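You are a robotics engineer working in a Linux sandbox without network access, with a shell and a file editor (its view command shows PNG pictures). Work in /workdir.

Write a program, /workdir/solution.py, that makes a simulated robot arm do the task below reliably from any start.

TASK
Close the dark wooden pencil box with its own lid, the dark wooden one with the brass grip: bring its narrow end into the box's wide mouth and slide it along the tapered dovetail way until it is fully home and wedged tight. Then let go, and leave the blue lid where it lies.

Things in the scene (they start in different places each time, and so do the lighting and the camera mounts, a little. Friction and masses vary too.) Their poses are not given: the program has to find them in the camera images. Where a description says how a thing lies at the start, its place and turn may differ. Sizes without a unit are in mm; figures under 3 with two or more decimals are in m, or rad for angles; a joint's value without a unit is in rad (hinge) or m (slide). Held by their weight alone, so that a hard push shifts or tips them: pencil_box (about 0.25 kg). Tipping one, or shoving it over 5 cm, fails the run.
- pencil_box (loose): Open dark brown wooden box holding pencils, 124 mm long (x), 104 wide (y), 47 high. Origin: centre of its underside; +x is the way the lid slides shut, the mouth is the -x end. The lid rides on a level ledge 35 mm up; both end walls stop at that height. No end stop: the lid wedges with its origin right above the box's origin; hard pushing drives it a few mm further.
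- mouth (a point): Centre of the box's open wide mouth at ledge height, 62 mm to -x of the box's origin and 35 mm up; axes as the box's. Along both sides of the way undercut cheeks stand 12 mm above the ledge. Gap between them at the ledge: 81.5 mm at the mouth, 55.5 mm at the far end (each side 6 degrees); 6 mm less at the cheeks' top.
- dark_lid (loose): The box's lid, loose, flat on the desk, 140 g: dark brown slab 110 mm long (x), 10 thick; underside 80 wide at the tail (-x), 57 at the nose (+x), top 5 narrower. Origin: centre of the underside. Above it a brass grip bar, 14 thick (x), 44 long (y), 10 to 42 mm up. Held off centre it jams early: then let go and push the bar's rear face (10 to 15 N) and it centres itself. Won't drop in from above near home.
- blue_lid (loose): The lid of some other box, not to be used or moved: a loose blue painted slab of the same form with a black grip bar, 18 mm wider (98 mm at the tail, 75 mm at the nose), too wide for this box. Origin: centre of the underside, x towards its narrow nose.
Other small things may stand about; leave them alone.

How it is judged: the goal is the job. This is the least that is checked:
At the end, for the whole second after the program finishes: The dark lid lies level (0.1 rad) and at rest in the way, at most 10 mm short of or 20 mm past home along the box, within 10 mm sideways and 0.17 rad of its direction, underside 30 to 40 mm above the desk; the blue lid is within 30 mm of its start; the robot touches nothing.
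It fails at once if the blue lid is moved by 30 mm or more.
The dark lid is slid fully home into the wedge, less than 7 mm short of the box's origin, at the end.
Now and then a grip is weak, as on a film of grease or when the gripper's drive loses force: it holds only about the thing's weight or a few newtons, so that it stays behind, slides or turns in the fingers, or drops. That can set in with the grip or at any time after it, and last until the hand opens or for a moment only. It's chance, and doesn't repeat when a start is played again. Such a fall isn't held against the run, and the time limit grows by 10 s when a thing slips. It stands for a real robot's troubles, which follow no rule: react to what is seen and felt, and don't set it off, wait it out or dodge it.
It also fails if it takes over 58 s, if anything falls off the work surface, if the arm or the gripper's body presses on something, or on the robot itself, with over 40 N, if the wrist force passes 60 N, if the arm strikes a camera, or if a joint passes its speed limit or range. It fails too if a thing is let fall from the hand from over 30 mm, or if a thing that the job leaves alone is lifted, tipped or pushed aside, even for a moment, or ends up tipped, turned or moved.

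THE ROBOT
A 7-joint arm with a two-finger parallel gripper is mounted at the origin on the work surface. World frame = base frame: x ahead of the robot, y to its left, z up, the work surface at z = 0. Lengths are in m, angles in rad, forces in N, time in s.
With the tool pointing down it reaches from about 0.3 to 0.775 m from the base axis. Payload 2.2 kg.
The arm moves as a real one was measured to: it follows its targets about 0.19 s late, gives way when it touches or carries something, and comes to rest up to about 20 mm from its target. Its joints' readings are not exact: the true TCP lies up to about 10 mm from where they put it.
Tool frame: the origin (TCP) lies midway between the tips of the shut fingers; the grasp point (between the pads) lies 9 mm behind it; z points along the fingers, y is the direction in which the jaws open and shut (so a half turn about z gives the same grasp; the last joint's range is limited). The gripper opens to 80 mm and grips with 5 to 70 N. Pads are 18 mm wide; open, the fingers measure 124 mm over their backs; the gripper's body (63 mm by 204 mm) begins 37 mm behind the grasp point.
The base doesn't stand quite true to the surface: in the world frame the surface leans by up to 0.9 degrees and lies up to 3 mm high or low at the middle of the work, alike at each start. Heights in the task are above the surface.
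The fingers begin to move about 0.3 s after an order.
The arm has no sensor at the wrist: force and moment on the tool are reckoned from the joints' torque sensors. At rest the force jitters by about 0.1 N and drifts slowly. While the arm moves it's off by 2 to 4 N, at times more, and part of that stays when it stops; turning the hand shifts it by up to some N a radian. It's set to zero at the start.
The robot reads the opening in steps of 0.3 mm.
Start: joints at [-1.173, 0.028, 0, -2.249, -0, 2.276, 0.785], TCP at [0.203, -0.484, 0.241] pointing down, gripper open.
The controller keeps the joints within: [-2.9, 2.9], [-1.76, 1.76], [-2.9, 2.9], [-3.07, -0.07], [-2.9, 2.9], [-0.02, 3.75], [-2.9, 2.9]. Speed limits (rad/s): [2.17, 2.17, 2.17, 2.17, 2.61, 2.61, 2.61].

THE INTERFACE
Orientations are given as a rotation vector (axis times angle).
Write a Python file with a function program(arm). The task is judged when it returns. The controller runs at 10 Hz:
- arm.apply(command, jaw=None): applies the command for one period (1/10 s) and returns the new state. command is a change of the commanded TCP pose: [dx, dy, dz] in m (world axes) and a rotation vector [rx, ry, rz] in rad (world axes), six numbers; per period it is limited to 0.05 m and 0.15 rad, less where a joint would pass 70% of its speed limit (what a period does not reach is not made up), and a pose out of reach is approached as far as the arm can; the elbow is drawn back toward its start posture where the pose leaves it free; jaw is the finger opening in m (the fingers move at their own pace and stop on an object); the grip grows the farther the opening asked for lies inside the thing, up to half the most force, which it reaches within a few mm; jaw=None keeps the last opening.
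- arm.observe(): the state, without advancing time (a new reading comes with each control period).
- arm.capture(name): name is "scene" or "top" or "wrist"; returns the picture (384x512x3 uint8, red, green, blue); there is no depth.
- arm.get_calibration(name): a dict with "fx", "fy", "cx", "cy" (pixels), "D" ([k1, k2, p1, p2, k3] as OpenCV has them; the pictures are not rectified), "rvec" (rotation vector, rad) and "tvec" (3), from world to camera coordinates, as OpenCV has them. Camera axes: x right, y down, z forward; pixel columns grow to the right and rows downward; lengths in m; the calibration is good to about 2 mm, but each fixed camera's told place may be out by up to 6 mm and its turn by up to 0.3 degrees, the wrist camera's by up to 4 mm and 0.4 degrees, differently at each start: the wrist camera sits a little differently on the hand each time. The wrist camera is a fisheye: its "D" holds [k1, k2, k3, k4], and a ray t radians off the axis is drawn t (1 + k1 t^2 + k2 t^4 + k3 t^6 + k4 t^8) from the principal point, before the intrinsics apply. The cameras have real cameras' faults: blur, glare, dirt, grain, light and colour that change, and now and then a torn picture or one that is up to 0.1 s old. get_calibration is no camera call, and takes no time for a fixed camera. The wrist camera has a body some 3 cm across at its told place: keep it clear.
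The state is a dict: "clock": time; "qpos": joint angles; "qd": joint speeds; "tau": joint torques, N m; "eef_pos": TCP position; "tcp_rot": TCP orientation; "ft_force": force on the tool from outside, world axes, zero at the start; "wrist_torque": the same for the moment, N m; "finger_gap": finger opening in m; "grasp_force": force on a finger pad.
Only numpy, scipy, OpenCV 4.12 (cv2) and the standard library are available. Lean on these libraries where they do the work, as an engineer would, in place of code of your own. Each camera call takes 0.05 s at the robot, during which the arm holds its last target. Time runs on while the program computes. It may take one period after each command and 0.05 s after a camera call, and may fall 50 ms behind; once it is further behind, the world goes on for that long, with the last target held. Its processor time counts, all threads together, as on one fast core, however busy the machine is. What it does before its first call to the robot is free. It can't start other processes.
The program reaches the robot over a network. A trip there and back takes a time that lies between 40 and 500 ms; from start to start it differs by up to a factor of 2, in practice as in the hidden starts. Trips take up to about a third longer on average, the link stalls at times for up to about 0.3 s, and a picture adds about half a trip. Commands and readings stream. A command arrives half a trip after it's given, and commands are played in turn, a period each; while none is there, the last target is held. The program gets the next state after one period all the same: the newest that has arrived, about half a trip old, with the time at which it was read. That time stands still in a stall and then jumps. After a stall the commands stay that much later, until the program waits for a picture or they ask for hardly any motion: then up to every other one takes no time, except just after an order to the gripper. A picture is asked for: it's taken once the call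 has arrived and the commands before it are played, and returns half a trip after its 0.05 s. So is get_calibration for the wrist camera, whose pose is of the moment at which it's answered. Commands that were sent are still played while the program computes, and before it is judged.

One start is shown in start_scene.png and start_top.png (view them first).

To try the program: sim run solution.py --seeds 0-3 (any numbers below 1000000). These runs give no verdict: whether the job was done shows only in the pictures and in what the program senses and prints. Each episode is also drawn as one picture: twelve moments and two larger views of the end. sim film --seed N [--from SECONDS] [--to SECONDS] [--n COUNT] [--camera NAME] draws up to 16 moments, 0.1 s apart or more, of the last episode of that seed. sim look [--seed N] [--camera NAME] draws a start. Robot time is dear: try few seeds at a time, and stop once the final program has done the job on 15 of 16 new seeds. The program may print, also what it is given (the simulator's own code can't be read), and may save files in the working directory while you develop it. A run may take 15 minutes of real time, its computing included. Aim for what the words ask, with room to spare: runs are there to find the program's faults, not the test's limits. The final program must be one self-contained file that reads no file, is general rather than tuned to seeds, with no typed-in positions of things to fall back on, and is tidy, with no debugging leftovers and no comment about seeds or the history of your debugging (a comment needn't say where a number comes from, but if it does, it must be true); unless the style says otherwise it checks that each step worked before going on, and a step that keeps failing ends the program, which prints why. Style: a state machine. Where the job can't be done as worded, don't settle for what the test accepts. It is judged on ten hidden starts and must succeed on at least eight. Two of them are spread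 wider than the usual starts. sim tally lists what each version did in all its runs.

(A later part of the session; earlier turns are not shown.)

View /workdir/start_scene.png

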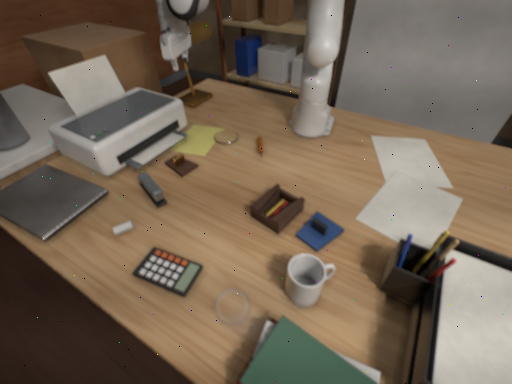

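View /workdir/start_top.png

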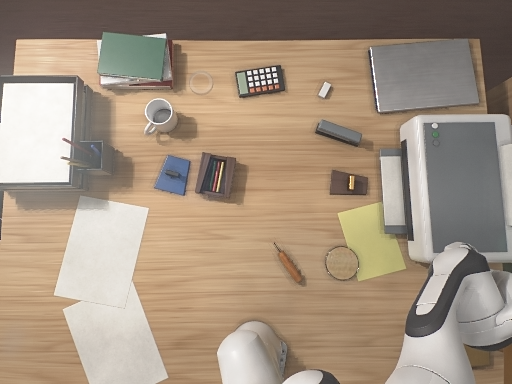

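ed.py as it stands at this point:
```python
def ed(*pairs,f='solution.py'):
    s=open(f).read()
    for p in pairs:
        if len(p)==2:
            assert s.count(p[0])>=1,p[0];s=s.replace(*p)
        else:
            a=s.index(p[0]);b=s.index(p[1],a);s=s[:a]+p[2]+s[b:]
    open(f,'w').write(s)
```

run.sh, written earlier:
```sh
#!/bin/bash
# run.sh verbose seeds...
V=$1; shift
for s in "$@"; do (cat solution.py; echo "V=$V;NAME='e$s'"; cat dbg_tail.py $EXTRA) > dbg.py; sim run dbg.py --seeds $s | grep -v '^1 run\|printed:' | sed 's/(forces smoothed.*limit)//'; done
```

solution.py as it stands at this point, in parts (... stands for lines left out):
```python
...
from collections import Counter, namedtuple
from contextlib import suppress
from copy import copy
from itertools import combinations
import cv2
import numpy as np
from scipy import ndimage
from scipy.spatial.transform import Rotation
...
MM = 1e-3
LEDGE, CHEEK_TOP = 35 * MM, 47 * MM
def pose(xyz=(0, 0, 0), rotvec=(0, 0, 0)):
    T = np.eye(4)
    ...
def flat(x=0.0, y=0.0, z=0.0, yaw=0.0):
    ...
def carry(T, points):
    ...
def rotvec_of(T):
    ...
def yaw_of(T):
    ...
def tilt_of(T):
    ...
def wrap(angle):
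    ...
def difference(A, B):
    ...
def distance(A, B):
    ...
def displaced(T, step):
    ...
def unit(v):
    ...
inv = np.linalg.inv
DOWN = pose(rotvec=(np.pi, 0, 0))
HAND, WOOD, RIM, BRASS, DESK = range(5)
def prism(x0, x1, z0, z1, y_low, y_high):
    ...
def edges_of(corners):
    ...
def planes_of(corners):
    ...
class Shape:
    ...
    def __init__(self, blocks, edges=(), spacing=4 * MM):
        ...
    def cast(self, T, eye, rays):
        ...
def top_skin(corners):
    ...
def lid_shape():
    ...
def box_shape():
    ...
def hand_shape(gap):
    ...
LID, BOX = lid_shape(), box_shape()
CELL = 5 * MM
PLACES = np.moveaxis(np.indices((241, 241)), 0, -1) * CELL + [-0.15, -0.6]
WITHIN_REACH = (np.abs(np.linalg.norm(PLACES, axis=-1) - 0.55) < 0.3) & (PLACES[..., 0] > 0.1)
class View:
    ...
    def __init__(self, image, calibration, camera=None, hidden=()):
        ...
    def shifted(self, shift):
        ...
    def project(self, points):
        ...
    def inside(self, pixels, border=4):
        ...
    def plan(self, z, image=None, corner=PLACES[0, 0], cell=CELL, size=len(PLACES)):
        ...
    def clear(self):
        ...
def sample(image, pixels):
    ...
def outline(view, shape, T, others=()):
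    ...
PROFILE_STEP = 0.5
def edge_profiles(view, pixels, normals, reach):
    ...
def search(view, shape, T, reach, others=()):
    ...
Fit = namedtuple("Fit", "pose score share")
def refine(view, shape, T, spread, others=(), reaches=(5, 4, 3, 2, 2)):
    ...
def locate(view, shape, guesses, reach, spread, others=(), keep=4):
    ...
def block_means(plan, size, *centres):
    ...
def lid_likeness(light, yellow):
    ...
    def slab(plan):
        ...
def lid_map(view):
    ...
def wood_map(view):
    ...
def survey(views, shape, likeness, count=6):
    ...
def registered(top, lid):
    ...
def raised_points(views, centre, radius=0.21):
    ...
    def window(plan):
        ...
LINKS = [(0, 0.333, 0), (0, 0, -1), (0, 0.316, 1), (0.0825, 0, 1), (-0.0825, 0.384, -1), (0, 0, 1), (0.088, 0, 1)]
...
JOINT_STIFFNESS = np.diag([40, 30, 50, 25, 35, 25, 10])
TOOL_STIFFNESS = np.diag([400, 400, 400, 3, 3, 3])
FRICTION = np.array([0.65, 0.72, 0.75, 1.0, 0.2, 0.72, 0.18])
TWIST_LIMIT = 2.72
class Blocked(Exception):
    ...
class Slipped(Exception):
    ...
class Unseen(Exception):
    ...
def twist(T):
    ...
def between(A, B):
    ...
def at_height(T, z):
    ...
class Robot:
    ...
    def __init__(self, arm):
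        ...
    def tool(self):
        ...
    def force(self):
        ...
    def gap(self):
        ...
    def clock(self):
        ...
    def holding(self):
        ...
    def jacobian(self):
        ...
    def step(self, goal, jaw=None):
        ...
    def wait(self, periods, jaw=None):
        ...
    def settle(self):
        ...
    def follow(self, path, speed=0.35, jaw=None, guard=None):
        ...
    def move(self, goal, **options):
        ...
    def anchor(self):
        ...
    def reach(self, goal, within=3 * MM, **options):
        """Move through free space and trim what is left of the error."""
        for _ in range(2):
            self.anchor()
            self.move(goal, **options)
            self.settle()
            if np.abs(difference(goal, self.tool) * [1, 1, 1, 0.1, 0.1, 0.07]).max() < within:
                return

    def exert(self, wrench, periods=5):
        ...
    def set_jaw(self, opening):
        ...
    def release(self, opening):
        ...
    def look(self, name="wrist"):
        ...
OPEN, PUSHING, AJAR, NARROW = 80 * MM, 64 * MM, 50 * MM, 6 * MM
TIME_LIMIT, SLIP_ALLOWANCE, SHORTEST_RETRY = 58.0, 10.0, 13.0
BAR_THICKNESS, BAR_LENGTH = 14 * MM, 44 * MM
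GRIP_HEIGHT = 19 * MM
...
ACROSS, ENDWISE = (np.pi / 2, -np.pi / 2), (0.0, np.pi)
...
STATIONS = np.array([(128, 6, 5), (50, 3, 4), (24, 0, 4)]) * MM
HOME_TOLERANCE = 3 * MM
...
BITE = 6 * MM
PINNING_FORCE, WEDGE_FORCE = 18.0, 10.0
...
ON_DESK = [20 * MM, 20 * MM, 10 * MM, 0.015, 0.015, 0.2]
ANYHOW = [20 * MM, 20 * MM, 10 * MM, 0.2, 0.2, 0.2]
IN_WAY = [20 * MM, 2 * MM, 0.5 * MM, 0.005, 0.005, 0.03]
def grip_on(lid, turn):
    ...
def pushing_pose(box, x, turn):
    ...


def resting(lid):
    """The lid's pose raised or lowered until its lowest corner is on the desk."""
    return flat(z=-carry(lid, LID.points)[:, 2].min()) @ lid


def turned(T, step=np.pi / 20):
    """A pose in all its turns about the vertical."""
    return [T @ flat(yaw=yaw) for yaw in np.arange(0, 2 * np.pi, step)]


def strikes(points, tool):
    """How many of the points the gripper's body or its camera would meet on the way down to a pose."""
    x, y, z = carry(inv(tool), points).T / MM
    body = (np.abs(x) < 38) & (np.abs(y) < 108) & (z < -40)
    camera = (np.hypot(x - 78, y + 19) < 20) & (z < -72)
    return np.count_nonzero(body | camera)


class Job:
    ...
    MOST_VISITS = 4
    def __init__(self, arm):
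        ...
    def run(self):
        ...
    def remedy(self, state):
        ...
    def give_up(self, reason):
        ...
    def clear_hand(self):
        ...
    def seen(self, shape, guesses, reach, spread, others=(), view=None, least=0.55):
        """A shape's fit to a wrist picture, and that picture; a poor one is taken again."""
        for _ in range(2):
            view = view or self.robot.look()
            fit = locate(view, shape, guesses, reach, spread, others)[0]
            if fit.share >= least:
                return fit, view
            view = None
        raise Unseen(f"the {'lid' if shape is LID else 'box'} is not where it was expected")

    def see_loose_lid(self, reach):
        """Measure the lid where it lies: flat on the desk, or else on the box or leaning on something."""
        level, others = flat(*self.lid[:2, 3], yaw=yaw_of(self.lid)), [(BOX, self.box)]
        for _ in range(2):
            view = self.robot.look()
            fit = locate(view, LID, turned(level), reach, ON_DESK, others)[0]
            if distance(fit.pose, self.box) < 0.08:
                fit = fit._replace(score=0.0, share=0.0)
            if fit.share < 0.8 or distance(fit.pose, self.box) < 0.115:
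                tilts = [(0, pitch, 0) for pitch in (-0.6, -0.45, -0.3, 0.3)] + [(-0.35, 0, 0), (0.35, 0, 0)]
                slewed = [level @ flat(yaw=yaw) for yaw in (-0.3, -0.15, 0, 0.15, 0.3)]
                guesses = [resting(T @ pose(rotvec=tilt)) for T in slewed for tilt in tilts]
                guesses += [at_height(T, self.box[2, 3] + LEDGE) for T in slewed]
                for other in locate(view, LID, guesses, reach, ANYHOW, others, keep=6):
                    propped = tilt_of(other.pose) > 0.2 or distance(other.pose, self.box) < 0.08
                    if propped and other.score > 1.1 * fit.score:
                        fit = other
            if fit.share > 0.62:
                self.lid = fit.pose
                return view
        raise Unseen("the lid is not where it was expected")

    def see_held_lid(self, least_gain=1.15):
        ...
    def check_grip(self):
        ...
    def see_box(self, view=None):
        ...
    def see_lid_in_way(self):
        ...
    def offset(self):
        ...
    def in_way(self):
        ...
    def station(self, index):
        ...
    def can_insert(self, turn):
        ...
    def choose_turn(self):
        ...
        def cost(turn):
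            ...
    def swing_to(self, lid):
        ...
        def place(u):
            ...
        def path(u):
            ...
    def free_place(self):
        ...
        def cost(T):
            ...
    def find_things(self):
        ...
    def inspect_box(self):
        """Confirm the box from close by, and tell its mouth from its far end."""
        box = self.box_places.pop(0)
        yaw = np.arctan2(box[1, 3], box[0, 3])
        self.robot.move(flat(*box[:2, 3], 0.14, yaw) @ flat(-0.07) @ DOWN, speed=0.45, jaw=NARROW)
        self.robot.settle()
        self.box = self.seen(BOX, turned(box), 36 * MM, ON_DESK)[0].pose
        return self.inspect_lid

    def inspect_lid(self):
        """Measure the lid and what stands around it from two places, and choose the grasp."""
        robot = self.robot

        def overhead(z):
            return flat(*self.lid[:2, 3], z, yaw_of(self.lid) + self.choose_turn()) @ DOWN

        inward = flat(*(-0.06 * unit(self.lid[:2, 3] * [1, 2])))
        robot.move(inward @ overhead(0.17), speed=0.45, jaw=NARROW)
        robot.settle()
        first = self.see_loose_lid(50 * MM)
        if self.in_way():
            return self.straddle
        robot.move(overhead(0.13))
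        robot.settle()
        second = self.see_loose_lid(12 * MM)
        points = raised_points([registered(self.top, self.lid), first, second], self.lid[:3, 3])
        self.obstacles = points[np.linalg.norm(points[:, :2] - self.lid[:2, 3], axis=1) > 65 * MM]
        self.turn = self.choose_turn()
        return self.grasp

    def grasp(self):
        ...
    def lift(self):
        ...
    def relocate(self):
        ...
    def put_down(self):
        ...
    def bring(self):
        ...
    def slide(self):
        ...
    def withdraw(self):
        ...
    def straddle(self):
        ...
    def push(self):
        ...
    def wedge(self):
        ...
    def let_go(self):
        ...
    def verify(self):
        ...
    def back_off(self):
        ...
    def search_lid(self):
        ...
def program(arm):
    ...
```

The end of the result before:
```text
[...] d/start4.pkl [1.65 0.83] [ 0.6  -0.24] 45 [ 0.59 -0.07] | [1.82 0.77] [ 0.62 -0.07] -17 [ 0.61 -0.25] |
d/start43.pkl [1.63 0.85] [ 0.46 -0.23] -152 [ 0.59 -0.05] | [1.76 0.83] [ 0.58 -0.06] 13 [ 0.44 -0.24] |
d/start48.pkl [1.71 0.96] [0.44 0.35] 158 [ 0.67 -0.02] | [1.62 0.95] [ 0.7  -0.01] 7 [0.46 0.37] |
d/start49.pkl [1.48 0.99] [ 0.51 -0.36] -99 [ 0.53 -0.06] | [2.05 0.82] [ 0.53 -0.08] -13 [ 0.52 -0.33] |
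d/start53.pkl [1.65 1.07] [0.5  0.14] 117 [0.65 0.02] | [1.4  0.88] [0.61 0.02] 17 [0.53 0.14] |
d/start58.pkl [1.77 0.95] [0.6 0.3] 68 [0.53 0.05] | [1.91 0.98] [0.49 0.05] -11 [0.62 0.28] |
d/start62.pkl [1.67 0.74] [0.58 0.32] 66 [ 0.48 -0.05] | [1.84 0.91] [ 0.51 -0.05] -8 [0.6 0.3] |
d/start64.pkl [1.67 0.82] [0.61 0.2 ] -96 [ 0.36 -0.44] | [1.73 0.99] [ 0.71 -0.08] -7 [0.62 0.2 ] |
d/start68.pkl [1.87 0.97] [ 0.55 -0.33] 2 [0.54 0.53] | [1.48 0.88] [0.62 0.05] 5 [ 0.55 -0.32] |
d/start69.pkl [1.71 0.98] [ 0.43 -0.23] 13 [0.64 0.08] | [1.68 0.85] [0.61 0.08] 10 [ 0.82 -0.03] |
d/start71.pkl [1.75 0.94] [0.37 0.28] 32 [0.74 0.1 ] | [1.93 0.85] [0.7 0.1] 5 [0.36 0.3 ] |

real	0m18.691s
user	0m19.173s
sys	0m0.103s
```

```bash
cd /workdir; python3 - <<'E'
from ed import ed
ed(('def turned(','def strikes','''def find_on_desk(view, shape, near, reach, others=()):
    """Fit a shape that stands on the desk in any turn; a second pass settles which end is which."""
    guesses = [flat(*near[:2, 3], yaw=yaw_of(near) + yaw) for yaw in np.arange(0, 2 * np.pi, np.pi / 18)]
    rough = locate(view, shape, guesses, reach, ON_DESK, others)[0].pose
    guesses = [rough @ flat(yaw=flip + yaw) for flip in (0, np.pi) for yaw in (-0.2, -0.1, 0, 0.1, 0.2)]
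    return locate(view, shape, guesses, 20 * MM, ON_DESK, others, keep=6)[0]


'''),
('locate(view, LID, turned(level), reach, ON_DESK, others)[0]','find_on_desk(view, LID, level, reach, others)'),
('        self.box = self.seen(BOX, turned(box)','    def inspect_lid','''        for _ in range(2):
            fit = find_on_desk(self.robot.look(), BOX, box, 36 * MM)
            if fit.share > 0.55:
                self.box = fit.pose
                return self.inspect_lid
        raise Unseen("what looked like the box is something else")

'''))
E
./run.sh 0 1 2 3 5 49 58
```

```text
seed 1: ran (33.46 s, 2.22 s of it while the program computed)
  peaks : {'wrist_N': 22.17, 'joint_speed': 0.34}
    0.0 find_things ; 0.2 inspect_box ; 4.6 inspect_lid ;     cloud 1545 [0, 0, 0, 0] 0.10
    8.6 grasp turn 1.6; 12.6 lift gap 13.9 g 35.0; 14.1 bring ;     off [-139.5    4.5   12. ] [ 17.3  21.8 -37.6] box [650.4  17.3   1.2] hand [ 2.   0.  19.5] F [-1.7  9.6 -1.2] sh 0.85 0.84
    17.9 slide 
        off [-126.9   -1.8    5.7] [-1.5  0.7 29. ] box [648.8  17.8   1.8] hand [ 2.   0.  19.5] F [-2.3  7.5 -1.8] sh 0.80 0.76
        off [-50.3   2.6   1.9] [-11.5  -0.8  15.1] box [650.4  15.6   1.9] hand [ 3.  -0.5 20.2] F [-2.8  6.9 -1.5] sh 0.78 0.85
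        off [-24.2   2.3   2. ] [ 8.2 -2.9 -9.2] box [651.2  15.    1.3] hand [ 3.  -0.5 20.2] F [-2.9  7.9 -0.9] sh 0.88 0.88
    23.4 push 
        off [-22.3   3.4   0.2] [ -0.3   1.4 -12.7] box [650.1  14.8   2.6] hand [ 3.4 -1.4 21.7] F [-2.4  9.3  0.9] sh 0.61 0.93
        off [-6.8  2.4  0.2] [ 0.2  3.6 -9.1] box [650.6  15.3   2.7] hand [ 20.9 -25.4  24. ] F [-1.2  7.   0.5] sh 0.95 0.98
    26.3 wedge ; 29.6 let_go gap 48.5 g 14.2; 31.9 verify 
        off [ 1.   1.7 -0.2] [ 0.2 -0.2  2.9] box [656.4  11.7   1.2] hand [ 12.  -14.2  84. ] F [-1.1  8.7  0.1] sh 0.96 1.00
    Done: the lid is wedged 1.0 mm past the box's origin.
seed 1 drawn, picture: /workdir/pics/film_28_1.png
seed 2: ran (33.4 s, 2.17 s of it while the program computed)
  peaks : {'wrist_N': 20.35, 'joint_speed': 0.51}
    0.0 find_things ; 0.3 inspect_box ; 4.6 inspect_lid ;     cloud 156 [0, 0, 0, 0] 0.10
    8.7 grasp turn 1.6; 13.1 lift gap 13.9 g 35.0; 14.6 bring ;     off [-138.5   -4.6   10.9] [-9.7  1.7  2. ] box [626.1  55.3   2.4] hand [ 2.2  0.  17.6] F [-2.3  0.8 -2.4] sh 0.95 0.97
    17.6 slide 
        off [-128.3    0.6    6.1] [ 1.6 -0.7 -5.1] box [625.9  55.4   2.4] hand [ 2.2  0.  17.6] F [-3.   1.9 -0.4] sh 0.95 0.98
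        off [-48.4   3.3   2.2] [-1.1 -3.5  3.3] box [624.5  54.1   2.6] hand [ 2.2 -0.  17.6] F [-2.5  1.1 -1.9] sh 0.93 0.99
        off [-23.3   0.7   1.4] [-0.3 -1.4 -2.3] box [624.1  53.5   2.5] hand [ 2.2  0.  17.6] F [-1.5  0.3 -0.6] sh 0.91 0.94
    23.3 push 
        off [-23.2   0.9  -0.1] [-1.   0.4  7.2] box [623.8  53.6   3. ] hand [ 2.2 -0.8 19.1] F [-2.1  0.6  0.4] sh 0.74 1.00
        off [-8.8  3.8  0.3] [ 0.3  1.1 -2.2] box [622.4  49.3   0.3] hand [ 11.7 -24.3  24.8] F [-1.3  0.   0.3] sh 0.85 0.87
    26.4 wedge ; 29.4 let_go gap 51.3 g 14.4; 31.9 verify 
        off [-0.3  2.2 -0.5] [ 0.5 -0.2  6.7] box [624.7  44.3   0.5] hand [ 16.1 -14.7  83.9] F [-1.4  2.5 -0.2] sh 0.96 0.98
    Done: the lid is wedged 0.3 mm short of the box's origin.
seed 2 drawn, picture: /workdir/pics/film_29_2.png
seed 3: ran (42.52 s, 2.85 s of it while the program computed)
  peaks : {'wrist_N': 19.98, 'joint_speed': 0.52}
    0.0 find_things ; 0.2 inspect_box ; 4.4 inspect_lid ;     cloud 2090 [0, 0, 0, 0] 0.10
    7.9 grasp turn -1.6; 12.2 lift gap 13.9 g 34.9; 13.8 bring ;     off [-137.2   -3.9    8.1] [-8.9 37.5 -2.7] box [ 643.4 -107.1    1.9] hand [-2.2 -0.  18.2] F [-1.1 -1.3 -2.5] sh 0.97 0.97
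    16.6 slide 
        off [-127.9    0.9    7.5] [-1.2  1.9 -8.2] box [ 643.  -107.6    2.2] hand [-2.2  0.  18.2] F [ 0.4  0.1 -1.6] sh 0.98 0.92
        off [-51.2   3.1  -1.2] [-2.8  0.5 20.7] box [ 642.6 -109.1    2.2] hand [-4.2  2.6 21.8] F [-0.5 -1.7 -1.9] sh 1.00 0.86
        off [-48.4   1.2   1.9] [-2.8 -1.3 -9.5] box [ 642.6 -109.9    2. ] hand [-4.2  2.6 21.8] F [-1.5 -0.9 -3. ] sh 1.00 0.91
        off [-25.2   2.5   0.9] [ 2.8  1.2 -4.3] box [ 642.6 -110.8    2.1] hand [-4.2  2.6 21.8] F [ 0.2 -1.3 -2.1] sh 1.00 0.99
    22.9 push 
        off [-22.9   0.1  -0.2] [  0.   -0.4 -11.6] box [ 642.6 -110.7    1.9] hand [-2.3  1.9 24.2] F [-0.3 -1.3 -1. ] sh 0.87 0.97
        off [-6.3 -1.1  0.1] [-0.   2.3  1.4] box [ 643.4 -112.4    2.8] hand [16.8 23.6 22.2] F [-1.4 -0.  -1. ] sh 0.91 1.00
    25.8 wedge ; 28.7 let_go gap 49.8 g 14.4; 31.0 verify 
        off [ 0.2 13.8  0.1] [-0.1 -1.2  0. ] box [ 648.5 -112.3    3. ] hand [ 4.1  8.6 82.6] F [-0.5 -0.3 -0.7] sh 0.77 0.99
    31.2 s, verify: the lid is not home (-0 mm short)
    31.2 back_off ; 32.7 straddle ;     off [ 0.2  1.  -0. ] [ 0.1 -0.6  6.6] box [ 648.3 -112.3    2.8] hand [15.7 14.3 83.4] F [-0.6 -0.3 -0.7] sh 0.98 1.00
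    34.5 push 
        off [ 0.6  0.5 -0. ] [-0.1 -0.7 11.3] box [ 647.8 -111.3    2.9] hand [15.7 16.4 57. ] F [ 0.1  0.4 -2.1] sh 1.00 1.00
        off [ 1.5 -0.8 -0. ] [ 0.   2.  11.1] box [ 647.  -110.4    3.1] hand [17.8 18.6 21.8] F [-0.3 -0.1 -1.1] sh 1.00 0.93
    36.5 wedge ; 38.7 let_go gap 58.6 g 14.2; 41.0 verify 
        off [ 0.5  0.9 -0. ] [-0.3 -0.6  9.2] box [ 652.5 -111.3    3. ] hand [16.3 18.2 85.6] F [-1.4 -0.3 -0.8] sh 1.00 0.98
    Done: the lid is wedged 0.5 mm past the box's origin.
seed 3 drawn, picture: /workdir/pics/film_30_3.png
seed 5: ran (45.98 s, 2.68 s of it while the program computed)
  peaks : {'wrist_N': 21.98, 'joint_speed': 0.53}
    0.0 find_things ; 0.3 inspect_box ; 5.0 inspect_lid ;     cloud 245 [0, 0, 0, 0] 0.10
    9.6 grasp turn 1.6; 14.3 lift gap 13.9 g 35.0; 15.9 bring ;     off [-131.3  -11.3   10.1] [-0.8  4.4 24.2] box [622.3 119.    1.8] hand [ 2.5  0.  21.9] F [ 1.5 -4.8 -2.6] sh 0.78 0.94
    17.8 slide 
        off [-130.5    2.9    6.5] [  4.2   2.1 -17.6] box [623.9 118.1   1.4] hand [ 2.5  0.  21.9] F [ 1.4 -5.2 -1.2] sh 0.81 0.88
        off [-48.7   2.2  -0. ] [-42.6   0.3 -17.4] box [622.9 115.8   2.2] hand [ 1.7 -0.9 23.4] F [ 2.  -6.4 -0.5] sh 0.79 0.90
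        off [-48.8  -0.9   1.6] [-4.9 -7.9 16.1] box [623.1 116.1   1.8] hand [ 1.7 -0.9 23.4] F [ 2.3 -4.5 -1.9] sh 0.84 0.88
        off [-25.   -0.    0.8] [-5.7  4.7 -6. ] box [622.8 115.2   2. ] hand [ 1.7 -0.9 23.4] F [ 1.  -6.2 -1.3] sh 0.86 0.91
    24.8 push 
        off [-24.1   3.1  -0.3] [-1.3 -1.4 -2.5] box [622.8 115.1   2. ] hand [ 3.1 -2.2 26.4] F [ 0.6 -5.7 -0.7] sh 0.64 1.00
        off [-5.7  0.3 -0.2] [ 0.1 -2.9 -7.8] box [624.5 113.3   0.8] hand [ 17.  -22.   24.5] F [-0.1 -6.   0.4] sh 0.79 0.96
    28.0 wedge ; 32.2 let_go gap 37.9 g 11.8; 34.5 verify 
    34.9 s, verify: the lid is not where it was expected
    34.9 back_off ; 36.4 straddle ;     off [-1.3  1.1 -0. ] [-0.2  0.   2.5] box [642.2 102.9  -0.7] hand [15.4 -4.7 84. ] F [ 1.6 -4.5 -0.1] sh 1.00 0.96
    37.8 push 
        off [-0.8  0.4 -0.1] [ 0.1 -2.1  2.4] box [642.1 104.3  -0.5] hand [ 24.2 -14.7  56.3] F [ 2.4 -5.5 -0. ] sh 0.98 0.94
        off [ 0.4  1.6 -0.2] [ 0.2 -2.1 -8.2] box [642.  105.4   0.8] hand [ 19.  -20.7  20.5] F [ 0.7 -5.2  0.3] sh 0.73 0.96
    39.9 wedge ; 42.1 let_go gap 59.1 g 13.8; 44.4 verify 
        off [-0.9  0.8  0.6] [0.1 0.2 3.5] box [648.5  99.3  -1. ] hand [ 14.2 -14.1  85. ] F [ 2.  -6.5  0.3] sh 0.96 0.95
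    Done: the lid is wedged 0.9 mm short of the box's origin.
seed 5 drawn, picture: /workdir/pics/film_31_5.png
seed 49: ran (47.35 s, 2.44 s of it while the program computed)
  peaks : {'wrist_N': 25.8, 'joint_speed': 0.53}
    0.0 find_things ; 0.3 inspect_box ; 4.2 inspect_lid ;     cloud 1714 [81, 81, 0, 0] 0.10
    8.2 grasp turn 3.1; 14.7 lift gap 43.9 g 35.0; 16.3 relocate ; 19.7 put_down ; 23.4 grasp turn 1.6; 28.3 lift gap 13.9 g 35.0; 29.9 bring ;     off [-137.6   -8.3    9.6] [-2.7 13.3 -4.5] box [540.4 -77.7  -1.3] hand [ 0.3  0.  17.9] F [ 1.6  1.9 -1.9] sh 0.91 0.86
    31.8 slide 
        off [-127.9   -0.7    5.7] [ 0.3  0.7 13.6] box [540.  -77.3  -0.8] hand [ 0.3  0.  17.9] F [ 1.5  2.7 -1.7] sh 0.95 0.93
        off [-46.4   2.2   0.7] [-8.2 -4.5 -1.8] box [537.5 -79.    0.4] hand [ 0.3  0.  17.9] F [ 2.5  1.  -1.1] sh 0.93 0.98
        off [-23.9   0.6  -0.5] [-0.5 -0.1 -1. ] box [537.4 -79.8   0.6] hand [ 0.3 -0.  17.9] F [ 3.3  2.3 -1.6] sh 0.91 0.94
    37.2 push 
        off [-24.    0.7  -0.2] [-0.5 -0.4 -2.9] box [537.5 -80.    0.3] hand [ 0.  -1.9 19. ] F [2.6 2.  0.1] sh 0.92 0.99
        off [-13.4   4.3   0.3] [ 0.2  3.5 23.5] box [542.7 -83.9  -2.6] hand [ 14.2 -23.3  26.2] F [1.9 0.  1.2] sh 0.92 0.83
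    40.2 wedge ; 43.5 let_go gap 48.0 g 18.3; 45.8 verify 
        off [-0.4  0.1 -0.3] [-0.5  0.1 12.1] box [544.  -87.2  -1.3] hand [ 18.5 -12.9  82.5] F [ 2.8  1.4 -0.5] sh 0.89 1.00
    Done: the lid is wedged 0.4 mm short of the box's origin.
seed 49 drawn, picture: /workdir/pics/film_32_49.png
seed 58: ran (50.46 s, 2.42 s of it while the program computed)
  peaks : {'wrist_N': 22.17, 'joint_speed': 0.49}
    0.0 find_things ; 0.3 inspect_box ; 4.3 inspect_lid ;     cloud 1494 [48, 48, 0, 0] 0.09
    10.2 grasp turn 0.0; 15.9 lift gap 43.9 g 35.0; 17.5 relocate ; 20.5 put_down ; 24.2 grasp turn 1.6; 29.7 lift gap 13.9 g 34.9; 31.2 bring ;     off [-134.1   -7.8   11. ] [ 0.1 11.7  8.8] box [499.6  56.2   1.1] hand [-0.4  0.  18.6] F [-1.7  9.9 -0.7] sh 0.84 0.67
    33.1 slide 
        off [-128.8   -1.     6.8] [-1.5  0.7 10.6] box [500.9  55.8   0.5] hand [-0.4 -0.  18.6] F [-1.7  9.8  0. ] sh 0.86 0.69
        off [-47.    4.5   0.7] [ -6.5  -4.8 -11.8] box [498.   53.4   2.1] hand [-0.4  0.  18.6] F [-0.9 10.1  0.5] sh 0.83 0.64
        off [-50.4   0.8   2.4] [2.1 0.6 4.8] box [498.7  53.7   1.6] hand [-0.4  0.  18.6] F [-1.1  9.4  0.4] sh 0.83 0.62
        off [-23.1   0.2   0.6] [ 0.1 -1.  -4.4] box [498.   52.5   2.3] hand [-0.4  0.  18.6] F [-3.4 10.3 -0.9] sh 0.85 0.68
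    39.8 push 
        off [-23.4   0.7  -0. ] [-1.4  2.4 27.5] box [498.8  52.8   1.4] hand [ 0.6 -0.1 20.3] F [-4.  10.2 -0.2] sh 0.62 0.74
        off [-6.7  0.6 -0.2] [  0.6  -3.5 -12.1] box [498.6  49.3   1.1] hand [ 11.5 -21.   22.9] F [-1.9  8.7  1. ] sh 0.84 0.79
    42.8 wedge ; 45.4 let_go gap 54.2 g 15.5; 47.6 verify 
        off [-0.8 14.2  0.4] [ 0.   0.3 23. ] box [501.6  44.1   0.5] hand [ 26.2 -18.   85.5] F [ 1.3 10.6  1.7] sh 0.46 0.87
    48.1 s, verify: the lid is not home (1 mm short)
    Giving up: no time for another try (verify: the lid is not home (1 mm short)).
seed 58 drawn, picture: /workdir/pics/film_33_58.png
```

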